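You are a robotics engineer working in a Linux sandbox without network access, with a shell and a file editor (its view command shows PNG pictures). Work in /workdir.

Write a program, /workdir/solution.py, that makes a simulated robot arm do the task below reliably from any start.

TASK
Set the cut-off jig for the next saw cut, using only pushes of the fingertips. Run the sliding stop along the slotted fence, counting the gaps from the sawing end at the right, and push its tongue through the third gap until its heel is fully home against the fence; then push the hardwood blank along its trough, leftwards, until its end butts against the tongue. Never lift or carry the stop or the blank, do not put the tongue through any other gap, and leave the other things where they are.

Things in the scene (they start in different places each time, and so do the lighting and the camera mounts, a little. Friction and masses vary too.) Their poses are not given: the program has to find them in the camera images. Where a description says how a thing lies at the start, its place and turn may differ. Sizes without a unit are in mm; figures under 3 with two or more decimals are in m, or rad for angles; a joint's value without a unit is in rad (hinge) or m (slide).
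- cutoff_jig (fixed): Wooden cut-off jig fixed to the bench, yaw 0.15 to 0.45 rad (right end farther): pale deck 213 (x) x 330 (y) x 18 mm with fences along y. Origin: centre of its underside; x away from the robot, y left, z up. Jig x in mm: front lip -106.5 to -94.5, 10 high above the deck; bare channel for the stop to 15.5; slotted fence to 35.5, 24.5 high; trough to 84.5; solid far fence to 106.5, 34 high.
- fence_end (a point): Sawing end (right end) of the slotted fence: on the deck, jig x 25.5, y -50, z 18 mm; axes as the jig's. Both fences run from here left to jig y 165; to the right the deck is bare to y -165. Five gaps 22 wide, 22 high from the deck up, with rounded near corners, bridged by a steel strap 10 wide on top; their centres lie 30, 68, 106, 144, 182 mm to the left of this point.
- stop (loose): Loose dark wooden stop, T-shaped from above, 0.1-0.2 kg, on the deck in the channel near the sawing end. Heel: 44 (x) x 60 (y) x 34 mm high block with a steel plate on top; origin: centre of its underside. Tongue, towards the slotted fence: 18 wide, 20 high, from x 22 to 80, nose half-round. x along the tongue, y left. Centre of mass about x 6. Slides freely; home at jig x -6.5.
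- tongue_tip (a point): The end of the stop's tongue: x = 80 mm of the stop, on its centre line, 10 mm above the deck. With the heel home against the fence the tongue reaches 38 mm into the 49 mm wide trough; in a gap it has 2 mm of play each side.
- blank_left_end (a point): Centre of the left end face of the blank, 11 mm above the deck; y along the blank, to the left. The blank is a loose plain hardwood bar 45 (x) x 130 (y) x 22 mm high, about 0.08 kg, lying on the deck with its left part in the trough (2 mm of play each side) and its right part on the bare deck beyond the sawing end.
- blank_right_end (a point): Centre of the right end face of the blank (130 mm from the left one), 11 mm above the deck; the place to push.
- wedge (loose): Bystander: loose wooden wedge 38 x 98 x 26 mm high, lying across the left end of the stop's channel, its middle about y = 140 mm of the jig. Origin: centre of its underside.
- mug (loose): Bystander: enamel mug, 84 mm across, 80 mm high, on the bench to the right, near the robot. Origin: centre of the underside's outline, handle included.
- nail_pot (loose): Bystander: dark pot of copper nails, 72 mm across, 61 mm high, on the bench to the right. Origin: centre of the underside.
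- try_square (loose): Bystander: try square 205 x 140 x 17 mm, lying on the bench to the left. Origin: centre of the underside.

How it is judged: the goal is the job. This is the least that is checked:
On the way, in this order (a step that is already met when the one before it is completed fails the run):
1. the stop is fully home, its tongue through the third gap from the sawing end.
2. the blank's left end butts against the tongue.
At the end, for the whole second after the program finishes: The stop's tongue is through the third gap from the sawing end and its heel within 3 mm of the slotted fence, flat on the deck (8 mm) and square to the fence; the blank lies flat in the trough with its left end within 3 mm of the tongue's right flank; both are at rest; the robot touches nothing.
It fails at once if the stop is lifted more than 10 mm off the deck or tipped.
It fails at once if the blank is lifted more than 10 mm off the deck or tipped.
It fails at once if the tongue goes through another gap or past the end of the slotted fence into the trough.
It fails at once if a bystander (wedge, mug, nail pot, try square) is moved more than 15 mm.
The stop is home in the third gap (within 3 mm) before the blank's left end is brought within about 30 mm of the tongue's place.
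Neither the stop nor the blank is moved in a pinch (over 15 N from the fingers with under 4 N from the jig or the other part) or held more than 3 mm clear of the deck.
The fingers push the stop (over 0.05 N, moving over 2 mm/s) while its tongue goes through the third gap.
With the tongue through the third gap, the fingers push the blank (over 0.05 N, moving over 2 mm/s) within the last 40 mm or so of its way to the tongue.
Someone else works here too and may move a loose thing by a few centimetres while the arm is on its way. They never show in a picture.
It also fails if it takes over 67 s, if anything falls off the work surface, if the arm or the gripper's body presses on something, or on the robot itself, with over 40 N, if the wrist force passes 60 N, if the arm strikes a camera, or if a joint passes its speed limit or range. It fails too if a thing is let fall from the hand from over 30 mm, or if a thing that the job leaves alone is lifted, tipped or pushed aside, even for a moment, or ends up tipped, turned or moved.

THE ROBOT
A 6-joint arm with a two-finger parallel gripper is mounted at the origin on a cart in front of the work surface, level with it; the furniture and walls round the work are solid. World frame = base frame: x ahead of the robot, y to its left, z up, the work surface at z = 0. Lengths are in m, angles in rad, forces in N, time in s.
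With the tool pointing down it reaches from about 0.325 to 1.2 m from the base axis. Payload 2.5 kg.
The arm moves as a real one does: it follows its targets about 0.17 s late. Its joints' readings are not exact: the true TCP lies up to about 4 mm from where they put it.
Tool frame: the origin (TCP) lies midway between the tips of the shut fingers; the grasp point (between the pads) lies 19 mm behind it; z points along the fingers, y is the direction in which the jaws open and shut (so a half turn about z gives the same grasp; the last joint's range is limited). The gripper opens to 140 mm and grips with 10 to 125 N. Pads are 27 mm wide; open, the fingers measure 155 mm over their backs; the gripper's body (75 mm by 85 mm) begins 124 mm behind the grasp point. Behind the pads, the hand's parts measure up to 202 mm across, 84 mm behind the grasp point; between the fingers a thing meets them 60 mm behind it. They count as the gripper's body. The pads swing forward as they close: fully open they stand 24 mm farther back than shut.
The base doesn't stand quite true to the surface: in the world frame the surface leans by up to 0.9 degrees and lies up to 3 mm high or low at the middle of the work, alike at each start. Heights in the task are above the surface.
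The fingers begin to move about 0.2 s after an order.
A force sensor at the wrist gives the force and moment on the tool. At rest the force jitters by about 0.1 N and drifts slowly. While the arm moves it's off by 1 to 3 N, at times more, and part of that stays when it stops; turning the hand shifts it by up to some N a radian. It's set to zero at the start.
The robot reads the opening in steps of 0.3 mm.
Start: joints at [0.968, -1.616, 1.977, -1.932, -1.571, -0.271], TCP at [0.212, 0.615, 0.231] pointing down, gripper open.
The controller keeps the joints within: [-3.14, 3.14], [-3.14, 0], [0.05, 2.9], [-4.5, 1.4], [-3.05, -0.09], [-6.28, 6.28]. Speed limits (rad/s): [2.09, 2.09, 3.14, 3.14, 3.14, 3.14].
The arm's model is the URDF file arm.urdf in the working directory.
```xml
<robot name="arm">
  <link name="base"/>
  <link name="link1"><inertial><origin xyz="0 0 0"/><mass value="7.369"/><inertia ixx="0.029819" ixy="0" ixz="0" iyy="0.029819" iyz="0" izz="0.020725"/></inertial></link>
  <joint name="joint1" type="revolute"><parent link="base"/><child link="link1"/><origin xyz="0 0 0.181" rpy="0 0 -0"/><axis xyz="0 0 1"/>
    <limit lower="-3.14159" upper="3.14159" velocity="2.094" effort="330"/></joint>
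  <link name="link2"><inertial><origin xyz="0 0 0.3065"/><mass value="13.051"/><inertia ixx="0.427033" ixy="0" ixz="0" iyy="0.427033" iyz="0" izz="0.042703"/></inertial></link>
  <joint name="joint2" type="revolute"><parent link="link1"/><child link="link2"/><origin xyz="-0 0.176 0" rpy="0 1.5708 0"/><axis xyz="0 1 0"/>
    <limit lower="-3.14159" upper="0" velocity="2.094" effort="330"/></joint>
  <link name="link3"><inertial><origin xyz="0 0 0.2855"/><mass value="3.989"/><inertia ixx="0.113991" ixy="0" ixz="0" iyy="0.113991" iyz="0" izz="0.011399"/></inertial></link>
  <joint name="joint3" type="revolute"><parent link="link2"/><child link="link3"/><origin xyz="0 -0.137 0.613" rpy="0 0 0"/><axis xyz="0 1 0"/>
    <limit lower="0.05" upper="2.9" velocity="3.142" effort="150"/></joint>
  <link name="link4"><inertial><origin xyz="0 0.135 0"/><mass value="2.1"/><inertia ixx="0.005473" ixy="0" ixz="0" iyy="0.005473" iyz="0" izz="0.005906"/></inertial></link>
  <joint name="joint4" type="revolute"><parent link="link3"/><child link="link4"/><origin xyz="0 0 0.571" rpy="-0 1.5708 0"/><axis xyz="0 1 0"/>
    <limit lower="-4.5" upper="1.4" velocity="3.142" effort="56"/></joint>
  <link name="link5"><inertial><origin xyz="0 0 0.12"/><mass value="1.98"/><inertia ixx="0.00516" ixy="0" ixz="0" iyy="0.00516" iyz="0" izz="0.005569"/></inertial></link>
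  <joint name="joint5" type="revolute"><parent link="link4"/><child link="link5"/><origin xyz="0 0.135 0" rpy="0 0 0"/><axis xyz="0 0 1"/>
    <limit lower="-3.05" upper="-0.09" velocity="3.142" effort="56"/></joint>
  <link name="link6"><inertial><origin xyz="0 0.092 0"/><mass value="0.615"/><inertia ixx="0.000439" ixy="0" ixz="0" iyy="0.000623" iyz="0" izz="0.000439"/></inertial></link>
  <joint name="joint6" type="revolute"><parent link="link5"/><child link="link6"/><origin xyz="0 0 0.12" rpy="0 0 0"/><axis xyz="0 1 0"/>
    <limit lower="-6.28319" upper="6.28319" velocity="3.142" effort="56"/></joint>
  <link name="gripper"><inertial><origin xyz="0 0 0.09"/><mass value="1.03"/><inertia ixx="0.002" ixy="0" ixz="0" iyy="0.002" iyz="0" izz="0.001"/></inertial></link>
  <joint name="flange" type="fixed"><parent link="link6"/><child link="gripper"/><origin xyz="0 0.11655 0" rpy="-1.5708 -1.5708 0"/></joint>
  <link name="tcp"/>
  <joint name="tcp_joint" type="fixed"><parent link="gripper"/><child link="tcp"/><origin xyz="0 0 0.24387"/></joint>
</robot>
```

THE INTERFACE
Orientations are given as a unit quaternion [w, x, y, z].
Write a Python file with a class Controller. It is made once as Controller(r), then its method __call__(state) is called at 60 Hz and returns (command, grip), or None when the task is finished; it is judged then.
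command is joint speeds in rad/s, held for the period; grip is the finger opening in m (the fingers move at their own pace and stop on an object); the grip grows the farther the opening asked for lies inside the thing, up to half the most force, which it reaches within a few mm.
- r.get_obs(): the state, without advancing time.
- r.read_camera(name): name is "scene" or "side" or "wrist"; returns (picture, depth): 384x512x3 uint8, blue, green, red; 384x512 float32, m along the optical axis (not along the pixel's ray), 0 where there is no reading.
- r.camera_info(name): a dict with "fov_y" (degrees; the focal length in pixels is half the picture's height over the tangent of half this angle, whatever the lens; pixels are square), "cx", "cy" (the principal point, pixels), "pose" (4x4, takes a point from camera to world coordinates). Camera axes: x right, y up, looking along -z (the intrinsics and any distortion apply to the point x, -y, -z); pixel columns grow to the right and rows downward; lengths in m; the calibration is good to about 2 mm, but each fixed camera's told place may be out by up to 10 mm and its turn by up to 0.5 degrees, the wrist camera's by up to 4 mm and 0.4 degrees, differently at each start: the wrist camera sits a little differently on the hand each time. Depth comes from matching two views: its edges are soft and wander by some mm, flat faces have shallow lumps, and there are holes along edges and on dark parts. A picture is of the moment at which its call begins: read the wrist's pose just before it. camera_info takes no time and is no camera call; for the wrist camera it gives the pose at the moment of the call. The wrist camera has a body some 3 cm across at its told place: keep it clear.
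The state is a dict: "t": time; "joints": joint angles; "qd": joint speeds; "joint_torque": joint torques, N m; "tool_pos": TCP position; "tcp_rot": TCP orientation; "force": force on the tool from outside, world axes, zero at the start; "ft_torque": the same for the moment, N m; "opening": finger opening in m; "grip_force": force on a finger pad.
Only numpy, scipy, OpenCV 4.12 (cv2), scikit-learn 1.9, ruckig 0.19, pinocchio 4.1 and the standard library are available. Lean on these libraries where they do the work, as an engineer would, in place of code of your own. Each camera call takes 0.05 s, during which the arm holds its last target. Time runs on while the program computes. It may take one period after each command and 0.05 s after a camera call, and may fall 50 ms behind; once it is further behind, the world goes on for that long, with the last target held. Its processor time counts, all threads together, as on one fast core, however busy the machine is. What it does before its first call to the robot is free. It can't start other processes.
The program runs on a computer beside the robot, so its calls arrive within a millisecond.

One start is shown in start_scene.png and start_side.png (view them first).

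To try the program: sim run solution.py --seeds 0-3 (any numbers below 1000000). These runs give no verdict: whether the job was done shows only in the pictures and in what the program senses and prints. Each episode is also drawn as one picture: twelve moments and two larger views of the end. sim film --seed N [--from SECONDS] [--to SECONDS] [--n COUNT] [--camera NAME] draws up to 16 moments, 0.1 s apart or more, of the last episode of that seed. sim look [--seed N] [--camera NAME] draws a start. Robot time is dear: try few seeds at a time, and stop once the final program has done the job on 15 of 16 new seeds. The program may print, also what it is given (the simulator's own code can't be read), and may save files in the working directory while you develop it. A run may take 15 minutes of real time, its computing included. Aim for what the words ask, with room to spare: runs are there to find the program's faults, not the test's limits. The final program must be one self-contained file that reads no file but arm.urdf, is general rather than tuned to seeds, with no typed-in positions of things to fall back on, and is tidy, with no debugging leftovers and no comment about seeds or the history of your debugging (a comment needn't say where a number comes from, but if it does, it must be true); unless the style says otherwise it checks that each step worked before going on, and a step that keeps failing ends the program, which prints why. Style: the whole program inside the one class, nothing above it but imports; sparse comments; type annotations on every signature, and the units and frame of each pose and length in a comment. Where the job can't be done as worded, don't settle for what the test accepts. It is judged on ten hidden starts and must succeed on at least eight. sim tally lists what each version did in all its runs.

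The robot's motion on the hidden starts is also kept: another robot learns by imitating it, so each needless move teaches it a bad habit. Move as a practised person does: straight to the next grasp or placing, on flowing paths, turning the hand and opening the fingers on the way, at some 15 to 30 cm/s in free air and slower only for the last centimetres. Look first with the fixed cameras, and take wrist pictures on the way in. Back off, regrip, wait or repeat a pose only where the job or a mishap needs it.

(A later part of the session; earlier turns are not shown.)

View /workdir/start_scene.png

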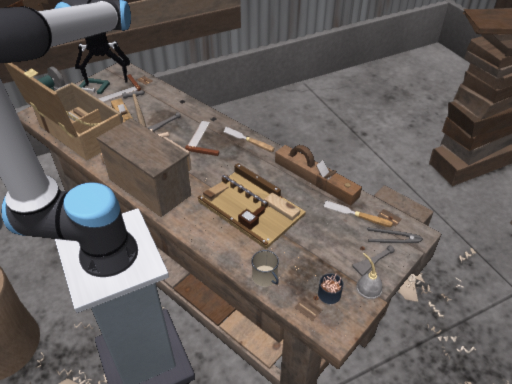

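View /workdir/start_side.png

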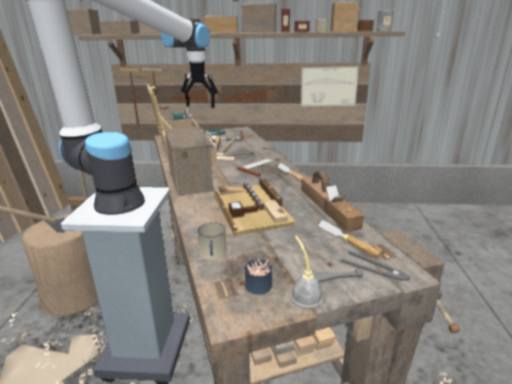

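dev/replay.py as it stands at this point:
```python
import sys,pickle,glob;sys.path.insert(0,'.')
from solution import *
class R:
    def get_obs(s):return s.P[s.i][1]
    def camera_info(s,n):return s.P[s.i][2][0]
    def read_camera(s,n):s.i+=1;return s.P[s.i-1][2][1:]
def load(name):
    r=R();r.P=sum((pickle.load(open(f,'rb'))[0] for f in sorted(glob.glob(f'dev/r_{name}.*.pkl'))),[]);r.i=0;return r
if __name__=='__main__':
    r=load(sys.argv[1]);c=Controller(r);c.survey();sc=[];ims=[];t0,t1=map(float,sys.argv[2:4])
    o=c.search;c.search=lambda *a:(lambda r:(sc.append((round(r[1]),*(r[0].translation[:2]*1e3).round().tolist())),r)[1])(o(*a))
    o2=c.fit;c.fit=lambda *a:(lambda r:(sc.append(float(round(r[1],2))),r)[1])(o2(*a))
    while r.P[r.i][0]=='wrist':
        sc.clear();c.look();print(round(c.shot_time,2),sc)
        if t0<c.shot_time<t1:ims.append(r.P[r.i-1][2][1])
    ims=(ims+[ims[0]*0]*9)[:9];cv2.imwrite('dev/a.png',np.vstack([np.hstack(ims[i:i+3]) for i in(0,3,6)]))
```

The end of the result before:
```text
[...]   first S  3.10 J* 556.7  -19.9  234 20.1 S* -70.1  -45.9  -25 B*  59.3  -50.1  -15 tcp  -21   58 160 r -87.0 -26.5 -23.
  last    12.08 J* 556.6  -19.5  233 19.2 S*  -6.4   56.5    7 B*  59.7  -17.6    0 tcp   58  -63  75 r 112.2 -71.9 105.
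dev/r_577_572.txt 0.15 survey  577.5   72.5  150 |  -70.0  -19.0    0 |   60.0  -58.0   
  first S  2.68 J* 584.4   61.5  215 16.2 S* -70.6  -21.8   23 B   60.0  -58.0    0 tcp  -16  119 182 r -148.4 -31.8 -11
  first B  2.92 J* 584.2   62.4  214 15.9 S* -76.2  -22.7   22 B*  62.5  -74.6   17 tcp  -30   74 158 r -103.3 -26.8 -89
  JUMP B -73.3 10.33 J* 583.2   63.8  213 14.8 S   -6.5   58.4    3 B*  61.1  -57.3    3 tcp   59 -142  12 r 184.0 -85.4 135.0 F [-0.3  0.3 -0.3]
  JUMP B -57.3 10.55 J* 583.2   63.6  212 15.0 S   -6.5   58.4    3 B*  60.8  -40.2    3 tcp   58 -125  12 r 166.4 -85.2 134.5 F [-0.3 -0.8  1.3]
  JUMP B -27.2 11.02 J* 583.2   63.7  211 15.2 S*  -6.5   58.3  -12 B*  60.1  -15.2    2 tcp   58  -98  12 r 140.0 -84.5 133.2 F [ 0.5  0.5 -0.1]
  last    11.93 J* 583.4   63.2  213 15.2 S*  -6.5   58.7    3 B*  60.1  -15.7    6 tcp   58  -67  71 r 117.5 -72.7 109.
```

```bash
cd /workdir; python3 dev/replay.py 507_437 9.5 11.6 | tail -16; cp dev/a.png dev/b.png; cat dev/r_577_572.txt | cut -c1-150;python3 dev/replay.py 577_572 9.4 11.6 | tail -16
```

View /workdir/dev/b.png

View /workdir/dev/a.png

```text
8.75 [0.87, (389, -8.0, 57.0), 0.83, (8, 50.0, -65.0)]
8.98 [0.87, (483, -8.0, 57.0), 0.86, (14, 60.0, -90.0)]
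9.22 [0.9, (501, -8.0, 57.0), 0.94, (151, 60.0, -90.0), 0.96]
9.43 [0.93, (509, -8.0, 57.0), 0.93, (444, 60.0, -90.0), 0.99]
9.65 [0.93, (390, -8.0, 57.0), 0.89, (787, 60.0, -90.0), 0.92]
9.88 [0.92, (34, -38.0, 55.0), (899, 60.0, -90.0), 0.97]
10.12 [0.9, (30, -30.0, 8.0), (908, 60.0, -88.0), 0.98]
10.33 [0.89, (32, -58.0, -8.0), (842, 60.0, -103.0), 0.7]
10.55 [0.92, (30, -30.0, 0.0), (877, 60.0, -90.0), 0.94]
10.78 [0.88, (31, -18.0, 0.0), (893, 60.0, -90.0), 0.95]
11.02 [0.9, (31, -45.0, -10.0), (822, 60.0, -98.0), 0.82]
11.25 [0.9, (31, -35.0, -12.0), (819, 60.0, -103.0), 0.71]
11.48 [0.88, (29, -35.0, -3.0), (881, 60.0, -95.0), 0.95]
11.72 [0.87, (31, -40.0, -5.0), (864, 60.0, -98.0), 0.95]
11.93 [0.9, (31, -40.0, -12.0), (809, 60.0, -105.0), 0.72]
12.15 [0.92, (31, -40.0, -5.0), (866, 60.0, -98.0), 0.94]
0.15 survey  577.5   72.5  150 |  -70.0  -19.0    0 |   60.0  -58.0    0 mount [ 0.0674 -0.0058 -0.2227]
 0.15 leg fly_in 0.28
 1.97 leg come_down 0.22
 1.98 J  577.5   72.5  150 18.0 S  -70.0  -19.0    0 B   60.0  -58.0    0 tcp    0    0   0 r -19.0 -70.0   7.0 F [ 2.1  0.6 -2.1] 38ms
 2.22 J  577.5   72.5  150 18.0 S  -70.0  -19.0    0 B   60.0  -58.0    0 tcp    0    0   0 r -19.0 -70.0   7.0 F [-0.2 -0.1 -1.5] 32ms
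 2.45 J  577.5   72.5  150 18.0 S  -70.0  -19.0    0 B   60.0  -58.0    0 tcp    0    0   0 r -19.0 -70.0   7.0 F [1.3 1.3 0.7] 47ms
 2.68 J* 584.4   61.5  215 16.2 S* -70.6  -21.8   23 B   60.0  -58.0    0 tcp  -16  119 182 r -148.4 -31.8 -119.1 F [ 0.2 -0.3  0.7] 86ms
 2.92 J* 584.2   62.4  214 15.9 S* -76.2  -22.7   22 B*  62.5  -74.6   17 tcp  -30   74 158 r -103.3 -26.8 -89.7 F [-1.   0.8 -1.1] 55ms
 3.15 J* 584.3   62.8  216 15.5 S* -70.5  -22.2   20 B*  61.2  -74.6   -5 tcp  -38   19 134 r -46.5 -17.9 -32.9 F [ 1.5 -1.3 -1. ] 54ms
 3.38 J* 584.3   62.8  216 15.3 S* -70.7  -21.6   17 B*  60.7  -74.1   -6 tcp  -54  -29 109 r   1.9  -8.4  15.6 F [-0.7 -0.1  0.7] 60ms
 3.43 leg come_down 0.13
 3.62 J* 584.3   62.7  217 15.2 S* -70.7  -21.3   18 B*  60.6  -73.7   -7 tcp  -64  -68  86 r  40.0  -5.2  54.1 F [-0.1  1.1 -0.6] 50ms
 3.83 leg push 0.08
 3.85 J* 584.0   63.0  216 15.1 S* -70.5  -21.5   21 B*  60.8  -73.6   -6 tcp  -69  -84  61 r  52.1  -8.2  66.6 F [-0.5 -0.3  0.4] 54ms
 4.08 J* 584.1   63.4  216 15.4 S* -70.6  -21.5   21 B*  60.7  -73.8   -7 tcp  -70  -78  33 r  42.8 -17.0  57.3 F [ 0.5  0.3 -1.4] 58ms
 4.32 J* 584.1   63.5  217 15.6 S* -70.2  -19.6    1 B*  60.6  -73.9   -8 tcp  -71  -64  24 r  29.7 -19.6  42.1 F [-0.5 -0.7 -0.2] 40ms
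 4.55 J* 584.1   63.5  217 15.8 S* -69.6   -1.1   -5 B*  60.6  -74.0   -8 tcp  -70  -46  24 r  29.7 -19.5  23.5 F [-0.1 -0.5  0.7] 45ms
 4.78 J* 584.1   63.4  217 15.9 S* -69.6   17.7   -5 B*  60.6  -74.1   -8 tcp  -70  -27  24 r  29.6 -19.5   4.5 F [-0.1  0.1  0.9] 55ms
 4.83 leg push 0.025
 5.02 J* 584.1   63.7  217 16.0 S* -69.7   35.9   -5 B*  60.8  -74.4   -3 tcp  -70   -9  24 r  29.6 -19.5 -14.0 F [-0.  -0.2  1.5] 43ms
 5.25 J* 584.1   64.0  217 16.2 S* -69.7   48.4   -3 B*  60.8  -74.8   -2 tcp  -70    4  24 r  29.6 -19.6 -26.9 F [ 0.2 -0.6  0.8] 56ms
 5.48 J* 584.1   63.8  217 16.2 S* -69.7   55.0   -4 B*  60.9  -74.7   -3 tcp  -70   10  24 r  29.7 -19.5 -33.4 F [ 0.1 -0.1  0.1] 55ms
 5.53 leg run_stop_along 0.15
 5.72 J* 584.2   63.6  216 16.2 S* -69.8   56.9   -7 B*  60.8  -74.6   -6 tcp  -71   12  24 r  29.8 -19.1 -35.0 F [ 0.5 -0.1 -0.6] 57ms
 5.95 J* 584.0   63.7  216 16.3 S* -69.7   56.7   -4 B*  60.9  -74.6   -5 tcp  -87    7  24 r  34.3  -2.4 -30.2 F [-0.4  0.2 -0.7] 45ms
 6.00 leg push_stop_home 0.13
 6.18 J* 584.4   63.5  216 16.3 S* -69.8   56.9   -3 B*  53.2  -74.4  -10 tcp -115    2  24 r  39.6  25.2 -24.8 F [-0.9  0.1 -0.4] 44ms
 6.42 J* 584.4   63.8  217 16.5 S* -69.8   56.9   -7 B*  51.6  -74.6  -30 tcp -122   15  24 r  26.4  32.0 -38.2 F [-0.1 -0.4 -0.1] 56ms
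 6.47 leg push 0.08
 6.65 J* 584.4   63.7  216 16.7 S* -69.7   56.5   -3 B   51.6  -74.6  -30 tcp -122   42  24 r  -1.0  31.9 -65.2 F [0.3 0.3 0.8] 51ms
 6.88 J* 584.4   63.8  216 16.9 S* -69.9   56.4   -4 B   51.6  -74.6  -30 tcp -114   54  24 r -12.4  23.9 -76.5 F [-0.7  0.1 -0.2] 54ms
 7.12 J* 584.1   63.9  214 16.7 S* -54.0   57.0    6 B   51.6  -74.6  -30 tcp  -96   54  24 r -12.4  22.3 -77.1 F [-1.2  0.7 -0.1] 50ms
 7.27 leg push 0.025
 7.35 J* 584.3   63.9  216 16.6 S* -35.8   57.2    3 B   51.6  -74.6  -30 tcp  -78   55  24 r -12.5  22.1 -77.4 F [ 0.1  0.7 -0.2] 54ms
 7.58 J* 584.3   63.9  217 16.6 S* -18.9   57.2    1 B   51.6  -74.6  -30 tcp  -61   55  24 r -12.6  22.1 -77.5 F [-0.5  0.3  0.1] 50ms
 7.82 J* 584.3   63.9  217 16.6 S*  -9.1   57.2    4 B   51.6  -74.6  -30 tcp  -51   55  24 r -12.5  22.5 -77.4 F [-0.2  0.5  0.4] 42ms
 7.92 leg lift_off 0.15
 8.05 J* 584.5   63.9  217 16.7 S*  -6.8   57.3    0 B   51.6  -74.6  -30 tcp  -49   55  24 r -12.6  22.0 -77.5 F [-4.7  0.8  2.9] 53ms
 8.17 leg come_down 0.22
 8.28 J* 584.4   63.7  218 16.5 S*  -7.1   57.3   -0 B   51.6  -74.6  -30 tcp  -51   55  36 r -10.9  27.8 -75.8 F [ 0.3  0.  -1. ] 50ms
 8.52 J* 584.5   63.6  217 16.4 S*  -7.1   57.4   -1 B   51.6  -74.6  -30 tcp  -52   47  57 r  -0.0  36.1 -65.1 F [-0.6  1.9  0.3] 37ms
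 8.75 J* 584.3   63.6  216 16.1 S*  -7.0   57.6   -1 B*  61.4  -74.8    5 tcp  -37   14  61 r  34.4  22.6 -31.0 F [-0.1  0.3 -0.5] 51ms
 8.98 J* 584.2   63.1  216 15.6 S*  -6.9   57.9   -0 B*  61.0  -74.1   -8 tcp  -16  -32  62 r  80.4   1.0  15.4 F [ 0.3  0.8 -0. ] 53ms
 9.22 J* 583.8   63.3  214 15.2 S*  -6.7   58.1    3 B*  61.4  -73.7   -4 tcp   14  -79  62 r 127.6 -29.5  62.6 F [ 1.7 -0.1 -1.8] 50ms
 9.33 leg come_down 0.13
 9.43 J* 583.6   63.1  215 14.8 S*  -6.5   58.4    3 B*  61.7  -73.1  -15 tcp   35 -122  62 r 170.9 -50.5 106.3 F [-0.6  0.7 -0.8] 56ms
 9.65 J* 583.3   63.2  214 14.5 S   -6.5   58.4    3 B*  61.5  -73.3    3 tcp   52 -158  57 r 206.2 -69.4 141.4 F [0.1 0.6 0.8] 42ms
 9.73 leg push 0.08
 9.88 J* 583.0   63.4  215 14.6 S   -6.5   58.4    3 B*  61.8  -73.6    1 tcp   58 -167  32 r 211.5 -81.2 146.4 F [ 0.7 -0.  -0.4] 43ms
10.12 J* 583.3   63.7  214 14.8 S   -6.5   58.4    3 B*  61.5  -73.3    0 tcp   59 -158  14 r 200.1 -85.3 135.1 F [ 0.2 -0.  -1.4] 45ms
10.33 J* 583.2   63.8  213 14.8 S   -6.5   58.4    3 B*  61.1  -57.3    3 tcp   59 -142  12 r 184.0 -85.4 135.0 F [-0.3  0.3 -0.3] 52ms
10.47 leg push 0.025
10.55 J* 583.2   63.6  212 15.0 S   -6.5   58.4    3 B*  60.8  -40.2    3 tcp   58 -125  12 r 166.4 -85.2 134.5 F [-0.3 -0.8  1.3] 41ms
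10.78 J* 583.3   63.7  212 15.2 S*  -6.7   58.0    7 B*  60.2  -27.2    3 tcp   58 -108  12 r 148.9 -84.8 130.3 F [-0.8  0.4  0.6] 53ms
11.02 J* 583.2   63.7  211 15.2 S*  -6.5   58.3  -12 B*  60.1  -15.2    2 tcp   58  -98  12 r 140.0 -84.5 133.2 F [ 0.5  0.5 -0.1] 50ms
11.12 leg lift_off 0.15
11.25 J* 583.2   63.7  210 15.3 S*  -6.8   57.9   11 B*  60.0  -15.3    4 tcp   58  -95  12 r 136.5 -84.8 130.0 F [-0.  -1.7 -0.4] 51ms
11.37 leg push_blank 0.16
11.48 J* 583.3   63.4  210 15.3 S*  -6.8   58.0   11 B*  59.9  -15.6    3 tcp   57  -96  23 r 139.3 -82.2 132.4 F [-0.3  0.2 -1.4] 39ms
11.72 J* 583.3   63.4  213 15.1 S*  -6.6   58.3    9 B*  59.8  -15.9    0 tcp   58  -91  51 r 138.4 -76.6 131.0 F [-0.5 -0.5  0.4] 42ms
11.93 J* 583.4   63.2  213 15.2 S*  -6.5   58.7    3 B*  60.1  -15.7    6 tcp   58  -67  71 r 117.5 -72.7 109.8 F [-0.   1.   0.3] 44ms
8.52 [0.77, (496, -8.0, 57.0), 0.85, (32, 65.0, -75.0)]
8.75 [0.85, (511, -8.0, 57.0), 0.94, (196, 62.0, -75.0), 0.94]
8.98 [0.84, (501, -8.0, 57.0), 0.83, (465, 62.0, -72.0), 0.88]
9.22 [0.83, (480, -8.0, 60.0), 0.91, (761, 62.0, -72.0), 0.85]
9.43 [0.9, (155, -8.0, 57.0), 0.83, (942, 62.0, -72.0), 0.78]
9.65 [0.88, (30, -60.0, 57.0), (961, 62.0, -72.0), 0.8]
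9.88 [0.82, (31, -38.0, 40.0), (966, 62.0, -72.0), 0.78]
10.12 [0.89, (30, -40.0, 45.0), (956, 62.0, -72.0), 0.72]
10.33 [0.85, (30, -35.0, 60.0), (951, 60.0, -57.0), 0.58]
10.55 [0.79, (65, -5.0, 57.0), (931, 60.0, -40.0), 0.54]
10.78 [0.87, (189, -8.0, 57.0), 0.82, (933, 60.0, -25.0), 0.78]
11.02 [0.8, (258, -5.0, 57.0), 0.78, (901, 60.0, -15.0), 0.64]
11.25 [0.8, (288, -8.0, 57.0), 0.83, (895, 60.0, -13.0), 0.8]
11.48 [0.76, (313, -8.0, 57.0), 0.84, (912, 60.0, -15.0), 0.69]
11.72 [0.87, (398, -8.0, 60.0), 0.92, (915, 60.0, -15.0), 0.75]
11.93 [0.84, (433, -8.0, 60.0), 0.92, (872, 60.0, -17.0), 0.82]
```

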